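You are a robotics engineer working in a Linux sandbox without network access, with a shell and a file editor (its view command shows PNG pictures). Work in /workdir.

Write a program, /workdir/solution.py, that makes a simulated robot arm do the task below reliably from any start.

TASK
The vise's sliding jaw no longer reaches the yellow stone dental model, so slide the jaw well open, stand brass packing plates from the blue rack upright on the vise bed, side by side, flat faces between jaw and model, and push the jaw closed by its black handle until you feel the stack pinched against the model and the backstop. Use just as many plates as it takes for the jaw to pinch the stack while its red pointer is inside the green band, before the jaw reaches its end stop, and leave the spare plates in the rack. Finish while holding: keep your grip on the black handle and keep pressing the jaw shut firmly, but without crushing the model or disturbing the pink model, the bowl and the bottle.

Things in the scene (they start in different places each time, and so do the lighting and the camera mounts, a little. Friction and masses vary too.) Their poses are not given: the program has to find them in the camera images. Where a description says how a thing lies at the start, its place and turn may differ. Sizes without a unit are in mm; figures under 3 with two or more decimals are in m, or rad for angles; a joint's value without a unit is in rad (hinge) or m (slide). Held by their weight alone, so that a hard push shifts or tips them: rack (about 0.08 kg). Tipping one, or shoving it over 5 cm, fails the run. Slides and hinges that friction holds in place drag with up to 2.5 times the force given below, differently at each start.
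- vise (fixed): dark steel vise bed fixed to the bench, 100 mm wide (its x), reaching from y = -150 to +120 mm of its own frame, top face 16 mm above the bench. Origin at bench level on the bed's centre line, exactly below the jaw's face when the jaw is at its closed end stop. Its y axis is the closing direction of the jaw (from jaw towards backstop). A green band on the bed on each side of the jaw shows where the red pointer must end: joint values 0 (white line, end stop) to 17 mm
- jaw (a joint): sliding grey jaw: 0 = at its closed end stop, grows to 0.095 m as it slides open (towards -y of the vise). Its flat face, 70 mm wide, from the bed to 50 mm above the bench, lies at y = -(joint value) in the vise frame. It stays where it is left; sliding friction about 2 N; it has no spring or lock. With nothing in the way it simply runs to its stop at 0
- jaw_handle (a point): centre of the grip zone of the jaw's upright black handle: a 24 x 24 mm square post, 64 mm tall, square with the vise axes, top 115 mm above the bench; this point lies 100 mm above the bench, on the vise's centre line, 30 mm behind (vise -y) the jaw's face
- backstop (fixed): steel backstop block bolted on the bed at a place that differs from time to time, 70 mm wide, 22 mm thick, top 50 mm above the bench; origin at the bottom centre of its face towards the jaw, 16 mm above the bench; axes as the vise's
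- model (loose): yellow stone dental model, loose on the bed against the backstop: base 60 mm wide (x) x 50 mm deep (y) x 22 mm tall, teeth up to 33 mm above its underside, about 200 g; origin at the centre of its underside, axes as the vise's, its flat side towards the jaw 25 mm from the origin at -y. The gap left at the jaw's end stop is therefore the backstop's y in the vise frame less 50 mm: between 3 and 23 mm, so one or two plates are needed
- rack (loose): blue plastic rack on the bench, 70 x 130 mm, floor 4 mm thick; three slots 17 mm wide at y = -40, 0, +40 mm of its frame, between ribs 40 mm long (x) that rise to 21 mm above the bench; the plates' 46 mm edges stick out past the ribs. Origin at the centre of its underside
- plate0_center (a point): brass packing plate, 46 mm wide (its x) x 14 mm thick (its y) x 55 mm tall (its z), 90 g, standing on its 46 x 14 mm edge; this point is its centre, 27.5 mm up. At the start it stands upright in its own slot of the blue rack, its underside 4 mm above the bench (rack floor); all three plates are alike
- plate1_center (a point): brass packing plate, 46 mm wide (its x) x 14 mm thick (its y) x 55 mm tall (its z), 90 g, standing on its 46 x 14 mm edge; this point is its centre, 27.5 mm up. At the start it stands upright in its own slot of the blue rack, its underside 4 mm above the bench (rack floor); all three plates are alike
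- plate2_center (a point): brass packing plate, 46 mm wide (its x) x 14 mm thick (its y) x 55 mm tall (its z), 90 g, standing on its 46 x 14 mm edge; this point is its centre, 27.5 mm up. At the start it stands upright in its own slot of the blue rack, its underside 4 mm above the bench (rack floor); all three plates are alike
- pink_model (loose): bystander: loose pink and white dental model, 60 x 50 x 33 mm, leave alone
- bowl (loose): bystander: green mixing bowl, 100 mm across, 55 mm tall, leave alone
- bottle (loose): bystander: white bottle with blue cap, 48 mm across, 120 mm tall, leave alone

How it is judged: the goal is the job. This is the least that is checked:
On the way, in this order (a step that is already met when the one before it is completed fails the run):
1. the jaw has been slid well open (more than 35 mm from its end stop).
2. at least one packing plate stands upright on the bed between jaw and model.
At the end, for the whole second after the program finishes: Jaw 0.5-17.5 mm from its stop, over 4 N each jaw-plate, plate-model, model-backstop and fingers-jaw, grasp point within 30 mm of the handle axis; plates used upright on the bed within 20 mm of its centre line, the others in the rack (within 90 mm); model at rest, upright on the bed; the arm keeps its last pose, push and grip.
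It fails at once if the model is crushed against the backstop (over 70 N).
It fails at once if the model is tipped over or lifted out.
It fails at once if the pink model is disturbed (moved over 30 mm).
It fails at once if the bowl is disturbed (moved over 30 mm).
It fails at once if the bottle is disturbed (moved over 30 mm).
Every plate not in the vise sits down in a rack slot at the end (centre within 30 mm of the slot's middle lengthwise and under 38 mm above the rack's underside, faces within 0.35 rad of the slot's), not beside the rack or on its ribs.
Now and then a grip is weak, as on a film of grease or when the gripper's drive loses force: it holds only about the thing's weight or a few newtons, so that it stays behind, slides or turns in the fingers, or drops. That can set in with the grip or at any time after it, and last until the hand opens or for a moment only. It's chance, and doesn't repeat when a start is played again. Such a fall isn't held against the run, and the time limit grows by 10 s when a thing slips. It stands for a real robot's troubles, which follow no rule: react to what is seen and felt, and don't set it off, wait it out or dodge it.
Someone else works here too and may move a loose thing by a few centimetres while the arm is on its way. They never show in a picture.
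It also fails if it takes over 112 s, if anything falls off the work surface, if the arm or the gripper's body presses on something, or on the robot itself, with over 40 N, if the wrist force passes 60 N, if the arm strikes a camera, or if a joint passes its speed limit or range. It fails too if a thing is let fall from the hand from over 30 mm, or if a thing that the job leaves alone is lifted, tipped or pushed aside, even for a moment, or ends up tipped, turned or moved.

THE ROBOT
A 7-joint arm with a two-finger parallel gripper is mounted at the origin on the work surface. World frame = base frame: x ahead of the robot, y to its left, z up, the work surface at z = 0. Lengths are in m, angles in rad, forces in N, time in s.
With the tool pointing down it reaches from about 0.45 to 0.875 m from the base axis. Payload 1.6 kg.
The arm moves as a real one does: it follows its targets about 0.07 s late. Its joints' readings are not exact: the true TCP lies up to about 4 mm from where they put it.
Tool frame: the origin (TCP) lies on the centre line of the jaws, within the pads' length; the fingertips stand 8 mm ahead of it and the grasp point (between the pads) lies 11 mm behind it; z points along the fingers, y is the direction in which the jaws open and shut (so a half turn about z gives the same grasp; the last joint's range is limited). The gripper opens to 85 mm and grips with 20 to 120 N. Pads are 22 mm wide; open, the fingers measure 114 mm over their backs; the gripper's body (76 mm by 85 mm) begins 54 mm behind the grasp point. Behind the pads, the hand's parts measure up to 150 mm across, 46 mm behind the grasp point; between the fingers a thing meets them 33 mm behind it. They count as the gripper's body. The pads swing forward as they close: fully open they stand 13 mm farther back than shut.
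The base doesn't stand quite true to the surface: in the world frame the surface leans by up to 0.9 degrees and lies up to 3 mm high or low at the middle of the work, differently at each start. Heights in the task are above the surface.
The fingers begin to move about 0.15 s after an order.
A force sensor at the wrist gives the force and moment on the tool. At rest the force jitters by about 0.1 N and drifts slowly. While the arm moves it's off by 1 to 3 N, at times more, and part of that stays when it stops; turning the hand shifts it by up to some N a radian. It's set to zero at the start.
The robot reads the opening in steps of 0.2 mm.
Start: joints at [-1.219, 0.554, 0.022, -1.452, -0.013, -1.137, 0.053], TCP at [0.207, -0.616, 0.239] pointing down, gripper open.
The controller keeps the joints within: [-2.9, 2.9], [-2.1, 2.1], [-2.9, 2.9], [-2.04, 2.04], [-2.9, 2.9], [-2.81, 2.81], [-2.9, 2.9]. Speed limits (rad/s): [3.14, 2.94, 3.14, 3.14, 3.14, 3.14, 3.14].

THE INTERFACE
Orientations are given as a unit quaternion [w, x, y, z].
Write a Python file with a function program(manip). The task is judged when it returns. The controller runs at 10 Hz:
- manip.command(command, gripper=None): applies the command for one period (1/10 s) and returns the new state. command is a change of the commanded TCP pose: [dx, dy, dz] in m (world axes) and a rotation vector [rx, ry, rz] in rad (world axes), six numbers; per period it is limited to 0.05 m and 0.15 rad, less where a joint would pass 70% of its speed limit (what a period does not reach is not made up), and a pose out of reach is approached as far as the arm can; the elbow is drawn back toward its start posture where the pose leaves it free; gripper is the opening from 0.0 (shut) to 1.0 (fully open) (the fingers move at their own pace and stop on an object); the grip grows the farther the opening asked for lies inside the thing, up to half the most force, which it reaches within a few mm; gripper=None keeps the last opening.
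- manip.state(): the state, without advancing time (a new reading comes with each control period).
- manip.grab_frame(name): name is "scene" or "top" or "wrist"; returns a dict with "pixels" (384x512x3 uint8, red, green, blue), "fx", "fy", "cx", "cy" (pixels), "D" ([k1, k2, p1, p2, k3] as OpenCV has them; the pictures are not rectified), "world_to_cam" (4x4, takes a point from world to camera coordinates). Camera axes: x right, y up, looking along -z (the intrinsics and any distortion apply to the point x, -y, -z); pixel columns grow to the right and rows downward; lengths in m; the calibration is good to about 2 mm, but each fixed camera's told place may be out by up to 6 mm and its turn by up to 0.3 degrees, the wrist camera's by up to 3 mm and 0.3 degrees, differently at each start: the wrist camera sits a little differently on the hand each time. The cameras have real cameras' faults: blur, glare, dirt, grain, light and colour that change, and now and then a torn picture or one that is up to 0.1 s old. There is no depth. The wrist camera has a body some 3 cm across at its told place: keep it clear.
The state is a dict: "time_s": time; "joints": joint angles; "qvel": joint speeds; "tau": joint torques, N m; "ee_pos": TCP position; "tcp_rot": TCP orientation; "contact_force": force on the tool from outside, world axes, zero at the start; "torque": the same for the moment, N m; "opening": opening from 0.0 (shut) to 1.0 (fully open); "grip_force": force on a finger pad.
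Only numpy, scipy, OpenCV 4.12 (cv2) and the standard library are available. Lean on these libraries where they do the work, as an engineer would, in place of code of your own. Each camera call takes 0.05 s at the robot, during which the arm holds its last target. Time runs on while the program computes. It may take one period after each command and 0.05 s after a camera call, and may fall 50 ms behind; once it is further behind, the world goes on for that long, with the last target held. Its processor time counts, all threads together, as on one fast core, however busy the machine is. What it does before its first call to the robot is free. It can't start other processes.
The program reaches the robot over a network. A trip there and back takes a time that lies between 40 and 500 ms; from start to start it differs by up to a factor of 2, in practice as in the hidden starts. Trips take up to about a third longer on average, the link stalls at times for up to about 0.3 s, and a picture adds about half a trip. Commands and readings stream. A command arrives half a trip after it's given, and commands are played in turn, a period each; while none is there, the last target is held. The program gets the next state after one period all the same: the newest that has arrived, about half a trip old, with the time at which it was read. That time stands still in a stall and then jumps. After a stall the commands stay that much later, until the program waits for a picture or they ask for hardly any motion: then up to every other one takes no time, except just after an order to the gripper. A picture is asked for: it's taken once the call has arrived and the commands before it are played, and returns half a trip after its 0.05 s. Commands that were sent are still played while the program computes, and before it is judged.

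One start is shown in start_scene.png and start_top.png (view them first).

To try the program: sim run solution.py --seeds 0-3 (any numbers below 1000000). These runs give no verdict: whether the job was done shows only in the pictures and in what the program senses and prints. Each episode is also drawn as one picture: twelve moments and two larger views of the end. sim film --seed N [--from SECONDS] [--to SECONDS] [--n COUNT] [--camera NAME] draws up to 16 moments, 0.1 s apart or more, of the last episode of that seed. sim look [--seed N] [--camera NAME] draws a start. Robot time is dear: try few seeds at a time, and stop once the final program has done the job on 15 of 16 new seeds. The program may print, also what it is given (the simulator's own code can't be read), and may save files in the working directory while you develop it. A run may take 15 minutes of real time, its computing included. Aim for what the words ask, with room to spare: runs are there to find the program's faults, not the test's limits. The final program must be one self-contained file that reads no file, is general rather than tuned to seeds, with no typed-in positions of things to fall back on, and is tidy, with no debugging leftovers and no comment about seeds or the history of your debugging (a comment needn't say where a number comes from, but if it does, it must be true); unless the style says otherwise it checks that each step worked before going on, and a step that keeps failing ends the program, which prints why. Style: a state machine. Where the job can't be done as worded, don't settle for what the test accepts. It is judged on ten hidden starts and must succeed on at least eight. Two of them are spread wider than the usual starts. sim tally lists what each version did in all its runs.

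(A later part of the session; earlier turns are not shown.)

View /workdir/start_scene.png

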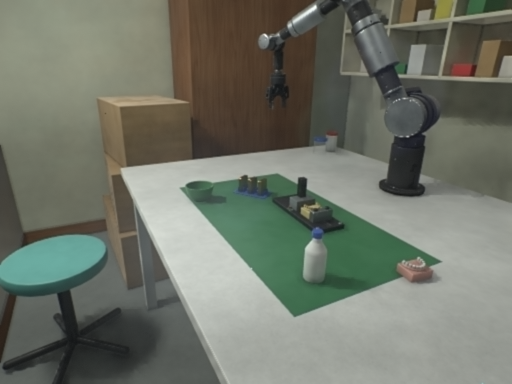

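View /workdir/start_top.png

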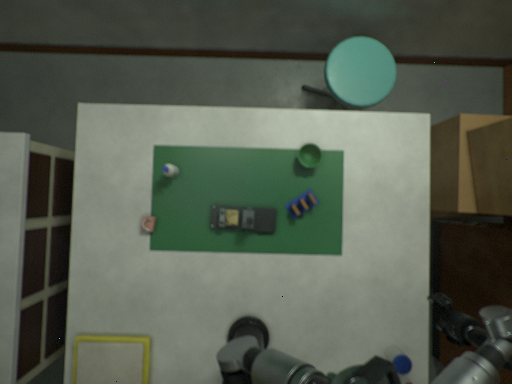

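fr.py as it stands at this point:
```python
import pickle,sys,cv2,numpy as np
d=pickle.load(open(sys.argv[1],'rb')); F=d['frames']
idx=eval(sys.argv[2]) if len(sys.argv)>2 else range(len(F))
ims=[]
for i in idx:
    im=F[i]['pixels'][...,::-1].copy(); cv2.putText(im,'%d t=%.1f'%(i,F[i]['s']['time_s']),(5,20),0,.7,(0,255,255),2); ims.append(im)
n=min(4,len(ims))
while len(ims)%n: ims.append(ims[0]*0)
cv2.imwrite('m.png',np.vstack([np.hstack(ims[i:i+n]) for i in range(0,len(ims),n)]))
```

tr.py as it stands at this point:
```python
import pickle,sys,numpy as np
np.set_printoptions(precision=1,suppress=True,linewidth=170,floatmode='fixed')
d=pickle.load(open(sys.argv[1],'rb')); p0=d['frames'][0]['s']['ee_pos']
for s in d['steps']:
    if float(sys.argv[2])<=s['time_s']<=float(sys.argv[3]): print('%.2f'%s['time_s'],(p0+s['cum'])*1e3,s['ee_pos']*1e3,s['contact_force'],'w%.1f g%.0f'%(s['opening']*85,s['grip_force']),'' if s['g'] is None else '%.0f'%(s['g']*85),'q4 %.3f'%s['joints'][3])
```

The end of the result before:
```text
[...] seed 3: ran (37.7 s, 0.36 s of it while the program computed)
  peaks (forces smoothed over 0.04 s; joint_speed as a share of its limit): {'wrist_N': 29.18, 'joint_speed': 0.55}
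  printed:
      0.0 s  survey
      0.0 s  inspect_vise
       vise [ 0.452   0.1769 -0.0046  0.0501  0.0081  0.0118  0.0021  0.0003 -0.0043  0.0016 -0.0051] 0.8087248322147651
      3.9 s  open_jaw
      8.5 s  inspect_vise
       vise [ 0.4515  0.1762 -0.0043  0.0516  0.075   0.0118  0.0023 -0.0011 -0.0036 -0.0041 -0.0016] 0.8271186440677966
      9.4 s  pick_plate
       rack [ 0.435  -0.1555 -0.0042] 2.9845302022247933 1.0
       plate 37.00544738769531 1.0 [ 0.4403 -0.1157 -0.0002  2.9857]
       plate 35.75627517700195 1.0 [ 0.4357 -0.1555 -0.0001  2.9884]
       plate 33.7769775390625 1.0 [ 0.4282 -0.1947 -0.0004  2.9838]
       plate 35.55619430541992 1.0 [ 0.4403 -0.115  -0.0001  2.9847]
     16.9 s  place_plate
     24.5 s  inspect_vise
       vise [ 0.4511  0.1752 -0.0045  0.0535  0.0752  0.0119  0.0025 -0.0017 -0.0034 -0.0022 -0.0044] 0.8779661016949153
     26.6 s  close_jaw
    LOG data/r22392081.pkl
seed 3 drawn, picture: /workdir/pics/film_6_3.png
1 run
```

```bash
cd /workdir; python3 fr.py data/r22392081.pkl '[2,3,4,5,6,7,8]'; python3 tr.py data/r22392081.pkl 5 8.5; echo;python3 tr.py data/r22392081.pkl 13 17;echo; python3 tr.py data/r22392081.pkl 20.5 24; echo; python3 tr.py data/r22392081.pkl 28 38
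```

View /workdir/m.png

View /workdir/pics/film_6_3.png

```text
5.09 [453.9 137.8 100.6] [454.6 137.5 127.6] [-0.5 -0.5  0.4] w59.9 g0  q4 -2.022
5.19 [453.9 137.8  89.2] [455.1 138.0 119.3] [-0.4  0.1  0.9] w59.9 g0  q4 -2.024
5.31 [453.9 137.8  84.4] [454.3 137.4 102.8] [ 0.1 -0.3 -0.7] w59.9 g0  q4 -2.028
5.41 [453.9 137.8  84.4] [453.3 137.1  89.6] [-0.3  0.2 -0.7] w59.9 g0 0 q4 -2.030
5.49 [453.9 137.8  84.4] [452.8 137.0  83.7] [-0.3 -0.1 -1.1] w59.9 g0 0 q4 -2.030
5.60 [453.9 137.8  84.4] [453.1 137.3  83.1] [-0.5 -0.2 -0.3] w59.9 g0 0 q4 -2.030
5.68 [453.9 137.8  84.4] [453.6 137.5  84.3] [-0.5  0.0 -0.1] w50.5 g0 0 q4 -2.030
5.81 [453.9 137.8  84.4] [453.9 137.7  85.1] [-0.4 -0.1 -0.1] w31.9 g0 0 q4 -2.030
5.90 [453.9 137.8  84.4] [454.0 137.6  85.4] [-1.8  0.8  6.7] w23.3 g62 0 q4 -2.030
6.00 [453.9 137.8  84.4] [454.0 137.6  85.4] [-1.0 -1.0 -0.4] w23.3 g61 0 q4 -2.030
6.10 [453.9 137.8  84.4] [454.0 137.6  85.4] [-1.0 -0.9 -0.3] w23.3 g61 0 q4 -2.030
6.21 [454.0 136.3  84.4] [454.0 137.6  85.4] [-1.6  0.9  0.7] w23.3 g61  q4 -2.030
6.30 [454.2 132.0  84.4] [454.0 137.6  85.4] [-1.9  1.5  1.2] w23.3 g61  q4 -2.030
6.41 [454.5 125.6  84.4] [454.0 137.4  85.4] [-1.1  3.5  2.2] w23.3 g61  q4 -2.030
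6.51 [454.9 117.8  84.4] [454.2 133.7  85.4] [-1.7  3.1 -2.6] w23.3 g60  q4 -2.031
6.59 [455.4 109.0  84.4] [454.4 127.9  85.3] [-2.8  3.1  1.0] w23.3 g61  q4 -2.031
6.70 [455.8  99.9  84.4] [454.8 119.0  85.3] [-4.2  3.4  3.5] w23.3 g61  q4 -2.031
6.78 [456.3  91.1  84.4] [455.1 112.4  85.3] [-4.1  3.3  5.0] w23.3 g61  q4 -2.032
6.90 [456.6  83.2  84.4] [455.7 101.0  85.2] [-4.2  2.8  3.8] w23.3 g61  q4 -2.032
7.01 [457.0  76.9  84.4] [456.1  91.3  85.2] [-4.4  2.5  5.4] w23.3 g61  q4 -2.033
7.11 [457.2  72.6  84.4] [456.5  83.2  85.2] [-4.7  2.6  5.6] w23.3 g61  q4 -2.033
7.21 [457.3  71.0  84.4] [456.8  76.5  85.2] [-5.2  2.4  5.9] w23.3 g61  q4 -2.033
7.31 [457.3  71.0  84.4] [457.0  71.8  85.1] [-5.5  1.6  5.7] w23.3 g61  q4 -2.033
7.32 [457.3  71.0  84.4] [457.0  71.5  85.1] [-5.6  1.9  5.8] w23.3 g61 50 q4 -2.033
7.50 [457.3  71.0  84.4] [457.1  69.6  85.1] [-5.3  1.8  5.8] w23.3 g61 50 q4 -2.033
7.59 [457.3  71.0  84.4] [457.1  69.6  85.1] [-5.4  1.7  5.7] w23.3 g61 50 q4 -2.033
7.70 [457.3  71.0  84.4] [457.5  69.5  85.0] [-0.5 -0.2  0.1] w32.7 g0 50 q4 -2.033
7.79 [457.3  71.0  84.4] [457.5  69.5  84.9] [-0.7  0.0 -0.3] w46.3 g0 50 q4 -2.033
7.89 [457.3  71.0  84.4] [457.4  69.5  84.8] [-0.6  0.1 -0.3] w50.0 g0 50 q4 -2.033
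8.01 [457.3  71.0  88.2] [457.5  69.5  84.8] [-0.4 -0.1 -0.2] w50.0 g0  q4 -2.033
8.10 [457.3  71.0  97.5] [457.4  69.5  84.8] [-0.4  0.0 -0.3] w50.0 g0  q4 -2.033
8.21 [457.3  71.0 109.7] [457.0  70.1  86.1] [-0.9 -0.2 -1.2] w50.0 g0  q4 -2.032
8.31 [457.3  71.0 121.9] [456.6  70.3  93.4] [-0.7  0.0 -0.5] w50.0 g0  q4 -2.027
8.38 [457.3  71.0 131.3] [457.0  70.3 102.7] [-0.9 -0.5  0.5] w50.0 g0  q4 -2.021

13.11 [ 440.3 -115.7   84.8] [ 440.0 -119.2   88.5] [-0.6  0.2 -0.9] w70.0 g0  q4 -2.034
13.22 [ 440.3 -115.7   84.8] [ 440.0 -115.3   84.0] [-0.7 -0.0 -0.5] w70.0 g0  q4 -2.034
13.56 [ 440.3 -115.7   81.8] [ 440.7 -116.2   85.6] [-0.6 -0.4 -0.5] w70.0 g0  q4 -2.034
13.67 [ 440.3 -115.6   73.9] [ 440.7 -116.2   85.4] [-0.6 -0.2  0.1] w70.0 g0  q4 -2.034
13.77 [ 440.3 -115.5   63.2] [ 441.4 -116.5   83.0] [-1.0 -1.0  1.0] w70.0 g0  q4 -2.034
13.87 [ 440.3 -115.3   51.5] [ 441.3 -116.8   75.0] [-1.0 -1.0  0.3] w70.0 g0  q4 -2.035
13.97 [ 440.3 -115.2   40.8] [ 440.5 -116.6   63.2] [-0.9 -0.3 -0.4] w70.0 g0  q4 -2.035
14.07 [ 440.3 -115.1   33.0] [ 440.1 -116.3   49.9] [-1.8 -0.2  0.2] w70.0 g0  q4 -2.035
14.18 [ 440.3 -115.0   29.9] [ 439.7 -116.1   39.2] [-0.3 -0.6 -0.5] w70.0 g0  q4 -2.036
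14.28 [ 440.3 -115.0   29.9] [ 439.5 -115.9   31.9] [-0.6 -0.1 -0.9] w70.0 g0 30 q4 -2.036
14.36 [ 440.3 -115.0   29.9] [ 439.7 -115.7   29.5] [-0.6 -0.4 -0.5] w70.0 g0 30 q4 -2.036
14.46 [ 440.3 -115.0   29.9] [ 440.0 -115.7   29.7] [-0.3 -0.4 -0.3] w69.5 g0 30 q4 -2.036
14.57 [ 440.3 -115.0   29.9] [ 440.3 -115.5   30.2] [-0.7 -0.3 -0.1] w53.3 g0 30 q4 -2.036
14.66 [ 440.3 -115.0   29.9] [ 440.7 -115.8   30.7] [ 0.3  1.2 11.9] w44.9 g60 30 q4 -2.035
14.78 [ 440.3 -115.0   29.9] [ 440.6 -115.8   30.8] [-0.5 -0.2 -1.1] w44.9 g61 30 q4 -2.036
14.88 [ 440.3 -115.0   29.9] [ 440.6 -115.8   30.8] [ 0.1 -0.8 -0.3] w45.1 g47 30 q4 -2.036
14.93 [ 440.3 -115.0   33.0] [ 440.6 -115.8   30.8] [-0.6 -0.4 -1.0] w45.6 g12  q4 -2.036
14.93 [ 440.3 -115.0   40.5] [ 440.6 -115.8   30.8] [-0.6 -0.4 -1.0] w45.6 g12  q4 -2.036
15.17 [ 440.3 -115.0   49.4] [ 440.0 -115.2   32.2] [-0.5  0.1 -0.5] w45.6 g11  q4 -2.036
15.28 [ 440.3 -115.0   56.8] [ 439.9 -115.3   33.8] [-0.7 -0.6 -1.7] w45.6 g11  q4 -2.036
15.38 [ 440.3 -115.0   59.9] [ 439.1 -115.1   39.0] [-0.2  0.1 -1.5] w45.6 g11  q4 -2.033
15.46 [ 440.3 -115.0   59.9] [ 439.7 -115.5   46.9] [-0.7 -0.4 -1.1] w45.6 g11  q4 -2.029
15.57 [ 440.3 -115.0   59.9] [ 440.7 -115.6   56.6] [-0.5 -0.4 -0.5] w45.6 g11  q4 -2.025
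15.68 [ 440.3 -115.0   59.9] [ 441.1 -115.4   61.2] [-0.1 -0.1 -0.6] w45.6 g11  q4 -2.023
15.76 [ 440.3 -115.0   59.9] [ 441.0 -115.3   61.4] [-0.2 -0.5 -1.1] w45.6 g11  q4 -2.023
15.84 [ 440.3 -115.0   59.9] [ 440.8 -115.3   61.1] [-0.4 -0.4 -1.2] w45.6 g11  q4 -2.023
16.23 [ 440.3 -115.0   64.2] [ 440.4 -115.4   60.4] [-0.3 -0.5 -1.0] w45.6 g11  q4 -2.023
16.34 [ 440.3 -115.0   75.6] [ 440.1 -115.2   60.5] [-0.3 -0.4 -1.7] w45.6 g11  q4 -2.022
16.44 [ 440.3 -115.0   91.6] [ 439.2 -115.3   63.9] [-0.7 -0.2 -2.2] w45.6 g11  q4 -2.020
16.52 [ 440.3 -115.0  110.0] [ 439.1 -115.8   73.1] [-0.8 -1.0 -2.2] w45.6 g11  q4 -2.015
16.63 [ 440.3 -115.0  128.3] [ 439.8 -116.0   91.1] [-1.1 -0.4 -0.9] w45.6 g11  q4 -2.004
16.73 [ 440.3 -115.0  144.4] [ 440.2 -115.9  110.0] [-0.2 -0.7 -1.1] w45.6 g11  q4 -1.992
16.83 [ 440.3 -115.0  155.7] [ 440.5 -115.9  128.7] [ 0.3  0.5 -1.5] w45.6 g11  q4 -1.978
16.94 [ 440.3 -115.0  160.0] [ 440.7 -115.9  146.2] [-0.9  0.8 -0.3] w45.6 g11  q4 -1.963

20.59 [451.8 171.0  45.9] [452.2 170.8  48.5] [-0.3 -0.3 -1.0] w45.6 g11  q4 -1.970
20.69 [451.8 171.0  45.2] [452.2 170.9  48.0] [-0.5 -0.5 -1.0] w45.6 g11  q4 -1.971
20.79 [451.8 171.0  44.5] [452.1 170.7  47.0] [-0.4 -0.6 -1.2] w45.6 g11  q4 -1.971
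20.91 [451.8 171.0  43.8] [451.9 170.6  45.9] [-0.3 -0.4 -1.1] w45.6 g11  q4 -1.971
21.00 [451.8 171.0  43.1] [451.9 170.5  45.1] [-0.4 -0.2 -1.0] w45.6 g11  q4 -1.971
21.08 [451.8 171.0  42.4] [451.9 170.5  44.5] [-0.6 -0.3 -1.0] w45.6 g11  q4 -1.972
21.21 [451.8 171.0  41.7] [451.9 170.5  43.7] [-0.6 -0.4  0.9] w45.6 g11  q4 -1.972
21.30 [451.8 171.0  41.0] [451.9 170.5  43.1] [-0.9 -0.5  1.0] w45.6 g11  q4 -1.972
21.41 [451.8 171.0  40.3] [451.9 170.5  42.3] [-0.7 -0.4  1.0] w45.6 g11  q4 -1.972
21.50 [451.8 171.0  39.6] [451.9 170.5  41.6] [-0.7 -0.3  1.1] w45.6 g11  q4 -1.973
21.61 [451.8 171.0  38.9] [451.9 170.5  40.8] [-0.9 -0.5  0.9] w45.6 g11  q4 -1.973
21.70 [451.8 171.0  38.2] [451.9 170.5  40.1] [-0.6 -0.3  1.2] w45.6 g11  q4 -1.973
21.80 [451.8 171.0  37.5] [451.9 170.5  39.4] [-0.6 -0.6  0.9] w45.6 g11  q4 -1.973
21.90 [451.8 171.0  36.8] [451.9 170.5  38.7] [-0.5 -0.2  0.9] w45.6 g11  q4 -1.974
22.01 [451.8 171.0  36.1] [451.9 170.5  38.0] [-0.6 -0.3  1.1] w45.6 g11  q4 -1.974
22.09 [451.8 171.0  35.4] [451.9 170.5  37.4] [-0.6 -0.4  0.8] w45.6 g11  q4 -1.974
22.19 [451.8 171.0  34.7] [451.9 170.5  36.7] [-0.7 -0.3  1.0] w45.6 g11  q4 -1.974
22.30 [451.8 171.0  34.0] [451.9 170.5  35.9] [-0.7 -0.4  1.0] w45.6 g11  q4 -1.975
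22.41 [451.8 171.0  33.3] [451.9 170.5  35.2] [-0.7 -0.3  1.1] w45.6 g11  q4 -1.975
22.50 [451.8 171.0  32.6] [452.0 170.5  34.7] [-1.0 -0.5 12.6] w45.1 g60  q4 -1.975
22.60 [451.8 171.0  32.6] [452.0 170.5  34.6] [-3.8  0.5 19.1] w45.1 g61  q4 -1.975
22.70 [451.8 171.0  32.6] [452.0 170.5  34.6] [-6.0  0.4 28.2] w45.1 g62  q4 -1.975
22.80 [451.8 171.0  32.6] [452.0 170.5  34.6] [-5.9  0.3 28.6] w45.1 g62  q4 -1.975
22.91 [451.8 171.0  32.6] [452.0 170.5  34.6] [-5.9  0.4 28.4] w45.1 g62  q4 -1.975
23.00 [451.8 171.0  32.6] [452.0 170.5  34.6] [-6.1  0.3 28.5] w45.1 g62  q4 -1.975
23.09 [451.8 171.0  32.6] [452.0 170.5  34.6] [-5.9  0.3 28.6] w45.1 g62 65 q4 -1.975
23.20 [451.8 171.0  32.6] [452.0 170.5  34.6] [-5.9  0.4 28.4] w45.1 g62 65 q4 -1.975
23.31 [451.8 171.0  32.6] [452.0 170.5  34.6] [-6.1  0.4 28.5] w45.1 g62 65 q4 -1.975
23.40 [451.8 171.0  32.6] [452.2 170.7  33.5] [ 0.0 -0.4  0.0] w57.1 g0 65 q4 -1.976
23.51 [451.8 171.0  32.6] [451.8 170.6  32.8] [-0.4 -0.4 -0.3] w65.1 g0 65 q4 -1.976
23.60 [451.8 171.0  36.1] [451.7 170.5  32.7] [-0.4 -0.4 -0.2] w65.1 g0  q4 -1.976
23.70 [451.8 171.0  45.4] [451.8 170.5  32.7] [-0.4 -0.2 -0.2] w65.1 g0  q4 -1.976
23.81 [451.8 171.0  59.2] [450.5 170.3  34.2] [-0.2  0.2 -1.0] w65.1 g0  q4 -1.976
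23.91 [451.8 171.0  75.9] [450.0 169.4  42.6] [-0.1  0.2 -0.6] w65.1 g0  q4 -1.973
24.00 [451.8 171.0  94.2] [451.1 169.6  55.9] [-0.0 -0.1 -0.8] w65.1 g0  q4 -1.967

28.06 [456.8  69.2  89.3] [457.3  69.6 114.5] [0.0 0.3 0.2] w59.9 g0  q4 -1.924
28.15 [456.8  69.2  84.5] [456.7  69.7 101.2] [ 0.3  0.0 -1.3] w59.9 g0  q4 -1.933
28.26 [456.8  69.2  84.5] [456.1  69.0  88.3] [-0.4 -0.1 -1.5] w59.9 g0 0 q4 -1.941
28.35 [456.8  69.2  84.5] [456.1  68.5  83.7] [-0.3  0.0 -0.4] w59.9 g0 0 q4 -1.944
28.45 [456.8  69.2  84.5] [456.4  68.5  83.7] [ 0.1  0.2 -0.3] w59.4 g0 0 q4 -1.944
28.55 [456.8  69.2  84.5] [456.6  68.7  84.3] [-0.2  0.3 -0.2] w45.6 g0 0 q4 -1.944
28.65 [456.8  69.2  84.5] [456.7  68.8  84.7] [-0.3  0.0 -0.4] w30.5 g0 0 q4 -1.944
28.73 [456.8  69.2  84.5] [456.7  68.8  84.9] [-1.3  2.2  5.0] w23.3 g62 0 q4 -1.944
28.86 [456.8  69.2  84.5] [456.7  68.8  84.9] [-0.7  0.0 -1.0] w23.3 g61 0 q4 -1.944
28.95 [456.8  69.2  84.5] [456.7  68.8  84.9] [-0.7 -0.0 -1.0] w23.3 g61 0 q4 -1.944
29.05 [456.8  69.2  84.5] [456.7  68.8  84.9] [-0.8  0.2 -1.2] w23.3 g61  q4 -1.944
29.14 [456.8  69.7  84.5] [456.7  68.8  84.9] [-0.4  1.0 -2.3] w23.3 g61  q4 -1.944
29.25 [456.7  71.0  84.5] [456.7  68.8  84.9] [-0.4  0.3 -4.6] w23.3 g61  q4 -1.944
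29.36 [456.6  73.0  84.5] [456.7  68.9  84.9] [ -0.3  -2.6 -10.2] w23.3 g60  q4 -1.944
29.45 [456.5  75.6  84.5] [456.7  69.9  84.9] [  1.1  -2.4 -11.6] w23.3 g60  q4 -1.944
29.55 [456.3  78.8  84.5] [456.6  71.7  84.9] [  2.3  -2.5 -11.0] w23.3 g60  q4 -1.944
29.65 [456.1  82.5  84.5] [456.5  74.2  85.0] [ 1.0 -2.6 -8.9] w23.3 g60  q4 -1.943
29.75 [455.9  86.6  84.5] [456.4  77.4  85.0] [ 1.2 -2.6 -8.3] w23.3 g60  q4 -1.942
29.85 [455.6  91.0  84.5] [456.2  81.2  85.0] [ 0.9 -2.6 -7.5] w23.3 g60  q4 -1.940
29.94 [455.4  95.6  84.5] [456.0  85.0  85.0] [ 0.9 -2.7 -6.5] w23.3 g60  q4 -1.939
30.05 [455.1 100.3  84.5] [455.8  89.7  85.0] [ 0.6 -2.6 -6.2] w23.3 g61  q4 -1.937
30.16 [454.9 105.1  84.5] [455.6  94.7  85.0] [ 0.4 -2.9 -5.3] w23.3 g61  q4 -1.935
30.26 [454.6 109.9  84.5] [455.4  99.5  85.0] [ 0.2 -2.6 -4.6] w23.3 g61  q4 -1.933
30.36 [454.4 114.5  84.5] [455.2 104.3  85.0] [ 0.5 -3.1 -3.8] w23.3 g61  q4 -1.930
30.45 [454.1 118.9  84.5] [455.0 108.6  85.1] [ 1.1 -3.0 -3.7] w23.3 g61  q4 -1.928
30.53 [453.9 122.9  84.5] [454.8 112.5  85.1] [ 0.7 -2.9 -3.3] w23.3 g61  q4 -1.926
30.64 [453.7 126.6  84.5] [454.6 117.3  85.1] [ 1.0 -2.9 -2.1] w23.3 g61  q4 -1.924
30.73 [453.6 129.9  84.5] [454.4 121.2  85.1] [ 1.4 -2.8 -1.3] w23.3 g61  q4 -1.922
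30.86 [453.4 132.5  84.5] [454.2 125.9  85.1] [ 1.5 -2.2 -0.4] w23.3 g61  q4 -1.919
30.95 [453.3 134.5  84.5] [454.1 128.9  85.1] [ 1.5 -2.3  0.3] w23.3 g62  q4 -1.917
31.04 [453.2 135.8  84.5] [453.9 131.4  85.1] [ 1.8 -2.4  1.1] w23.3 g62  q4 -1.916
31.16 [453.2 136.2  84.5] [453.8 133.5  85.1] [ 2.0 -2.7  1.6] w23.3 g62  q4 -1.915
31.26 [453.2 136.6  84.5] [453.8 134.9  85.1] [ 2.0 -2.2  2.0] w23.3 g62  q4 -1.914
31.33 [453.2 137.0  84.5] [453.8 135.6  85.1] [ 2.4 -2.3  3.0] w23.3 g62  q4 -1.913
31.45 [453.2 137.4  84.5] [453.7 135.9  85.1] [ 2.7 -2.6  3.3] w23.3 g62  q4 -1.913
31.55 [453.1 137.8  84.5] [453.7 136.3  85.1] [ 2.8 -2.2  4.0] w23.3 g62  q4 -1.913
31.63 [453.1 138.2  84.5] [453.7 136.6  85.1] [ 2.9 -2.3  4.5] w23.3 g62  q4 -1.913
31.75 [453.1 138.6  84.5] [453.7 137.1  85.1] [ 3.2 -2.6  5.2] w23.3 g62  q4 -1.913
31.82 [453.1 139.0  84.5] [453.7 137.4  85.1] [ 3.0 -2.5  5.0] w23.3 g62  q4 -1.912
31.96 [453.0 139.4  84.5] [453.6 138.0  85.1] [ 3.2 -2.5  5.2] w23.3 g62  q4 -1.912
32.06 [453.0 139.8  84.5] [453.6 138.4  85.1] [ 3.1 -2.3  5.3] w23.3 g62  q4 -1.912
32.15 [453.0 140.2  84.5] [453.6 138.8  85.1] [ 2.9 -2.4  5.3] w23.3 g62  q4 -1.911
32.26 [453.0 140.6  84.5] [453.6 139.2  85.1] [ 3.1 -2.4  5.2] w23.3 g62  q4 -1.911
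32.36 [453.0 141.0  84.5] [453.6 139.6  85.1] [ 3.0 -2.5  5.1] w23.3 g62  q4 -1.911
32.42 [452.9 141.4  84.5] [453.6 139.8  85.1] [ 3.0 -2.6  5.3] w23.3 g62  q4 -1.911
32.55 [452.9 141.8  84.5] [453.5 140.3  85.1] [ 3.0 -3.1  5.1] w23.3 g62  q4 -1.911
32.65 [452.9 142.2  84.5] [453.5 140.5  85.2] [ 3.3 -4.5  4.8] w23.3 g62  q4 -1.910
32.75 [452.9 142.6  84.5] [453.5 140.5  85.2] [ 3.5 -5.3  4.7] w23.3 g62  q4 -1.910
32.85 [452.9 143.0  84.5] [453.5 140.5  85.2] [ 3.7 -6.8  4.2] w23.3 g62  q4 -1.910
32.92 [452.8 143.4  84.5] [453.5 140.5  85.2] [ 4.0 -7.9  4.1] w23.3 g62  q4 -1.910
33.02 [452.8 143.8  84.5] [453.5 140.5  85.2] [ 4.2 -9.0  3.8] w23.3 g62  q4 -1.910
33.15 [452.8 144.2  84.5] [453.5 140.5  85.2] [  4.5 -11.0   3.4] w23.3 g62  q4 -1.910
33.24 [452.8 144.6  84.5] [453.5 140.5  85.2] [  4.7 -12.0   3.4] w23.3 g62  q4 -1.910
33.36 [452.7 145.0  84.5] [453.5 140.6  85.2] [  5.0 -13.4   2.8] w23.3 g62  q4 -1.910
33.45 [452.7 145.4  84.5] [453.5 140.6  85.2] [  5.3 -14.7   2.6] w23.3 g62  q4 -1.910
33.53 [452.7 145.8  84.5] [453.5 140.6  85.2] [  5.3 -15.6   2.3] w23.3 g61  q4 -1.910
33.66 [452.7 145.8  84.5] [453.5 140.6  85.2] [  5.6 -16.9   1.9] w23.3 g61  q4 -1.910
33.75 [452.7 145.8  84.5] [453.5 140.6  85.2] [  5.8 -18.2   1.5] w23.3 g61  q4 -1.910
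33.83 [452.7 145.8  84.5] [453.5 140.6  85.2] [  5.8 -18.1   1.8] w23.3 g61  q4 -1.910
33.96 [452.7 145.8  84.5] [453.5 140.6  85.2] [  5.6 -18.0   2.0] w23.3 g61  q4 -1.910
34.04 [452.7 145.8  84.5] [453.5 140.6  85.2] [  5.6 -18.0   2.0] w23.3 g61  q4 -1.910
34.16 [452.7 145.8  84.5] [453.5 140.6  85.2] [  5.6 -18.0   1.9] w23.3 g61  q4 -1.910
34.25 [452.7 145.8  84.5] [453.5 140.6  85.2] [  5.6 -18.0   1.9] w23.3 g61  q4 -1.910
34.35 [452.7 145.8  84.5] [453.5 140.6  85.2] [  5.7 -18.0   1.9] w23.3 g61  q4 -1.910
34.46 [452.7 145.8  84.5] [453.5 140.6  85.2] [  5.5 -18.0   2.1] w23.3 g61  q4 -1.910
34.55 [452.7 145.8  84.5] [453.5 140.6  85.2] [  5.8 -18.0   2.0] w23.3 g61  q4 -1.910
34.65 [452.7 145.8  84.5] [453.5 140.6  85.2] [  5.5 -17.9   1.9] w23.3 g61  q4 -1.910
34.76 [452.7 145.8  84.5] [453.5 140.6  85.2] [  5.7 -18.0   1.8] w23.3 g61  q4 -1.910
34.83 [452.7 145.8  84.5] [453.5 140.6  85.2] [  5.5 -18.1   1.8] w23.3 g61  q4 -1.910
34.96 [452.7 145.8  84.5] [453.5 140.6  85.2] [  5.7 -17.9   2.1] w23.3 g61  q4 -1.910
35.05 [452.7 145.8  84.5] [453.5 140.6  85.2] [  5.4 -17.9   2.0] w23.3 g61  q4 -1.910
35.15 [452.7 145.8  84.5] [453.5 140.6  85.2] [  5.6 -17.9   2.0] w23.3 g61  q4 -1.910
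35.26 [452.7 145.8  84.5] [453.5 140.6  85.2] [  5.5 -18.0   2.0] w23.3 g61  q4 -1.910
35.36 [452.7 145.8  84.5] [453.5 140.6  85.2] [  5.4 -18.0   1.9] w23.3 g61  q4 -1.910
35.46 [452.7 145.8  84.5] [453.5 140.6  85.2] [  5.5 -17.9   1.8] w23.3 g61  q4 -1.910
35.55 [452.7 145.8  84.5] [453.5 140.6  85.2] [  5.4 -18.0   2.0] w23.3 g61  q4 -1.910
35.65 [452.7 145.8  84.5] [453.5 140.6  85.2] [  5.5 -18.0   1.9] w23.3 g61  q4 -1.910
35.75 [452.7 145.8  84.5] [453.5 140.6  85.2] [  5.7 -18.2   1.8] w23.3 g61  q4 -1.910
35.85 [452.7 145.8  84.5] [453.5 140.6  85.2] [  5.5 -17.9   1.9] w23.3 g61  q4 -1.910
35.95 [452.7 145.8  84.5] [453.5 140.6  85.2] [  5.5 -18.1   2.0] w23.3 g61  q4 -1.910
36.04 [452.7 145.8  84.5] [453.5 140.6  85.2] [  5.5 -18.0   2.0] w23.3 g61  q4 -1.910
```

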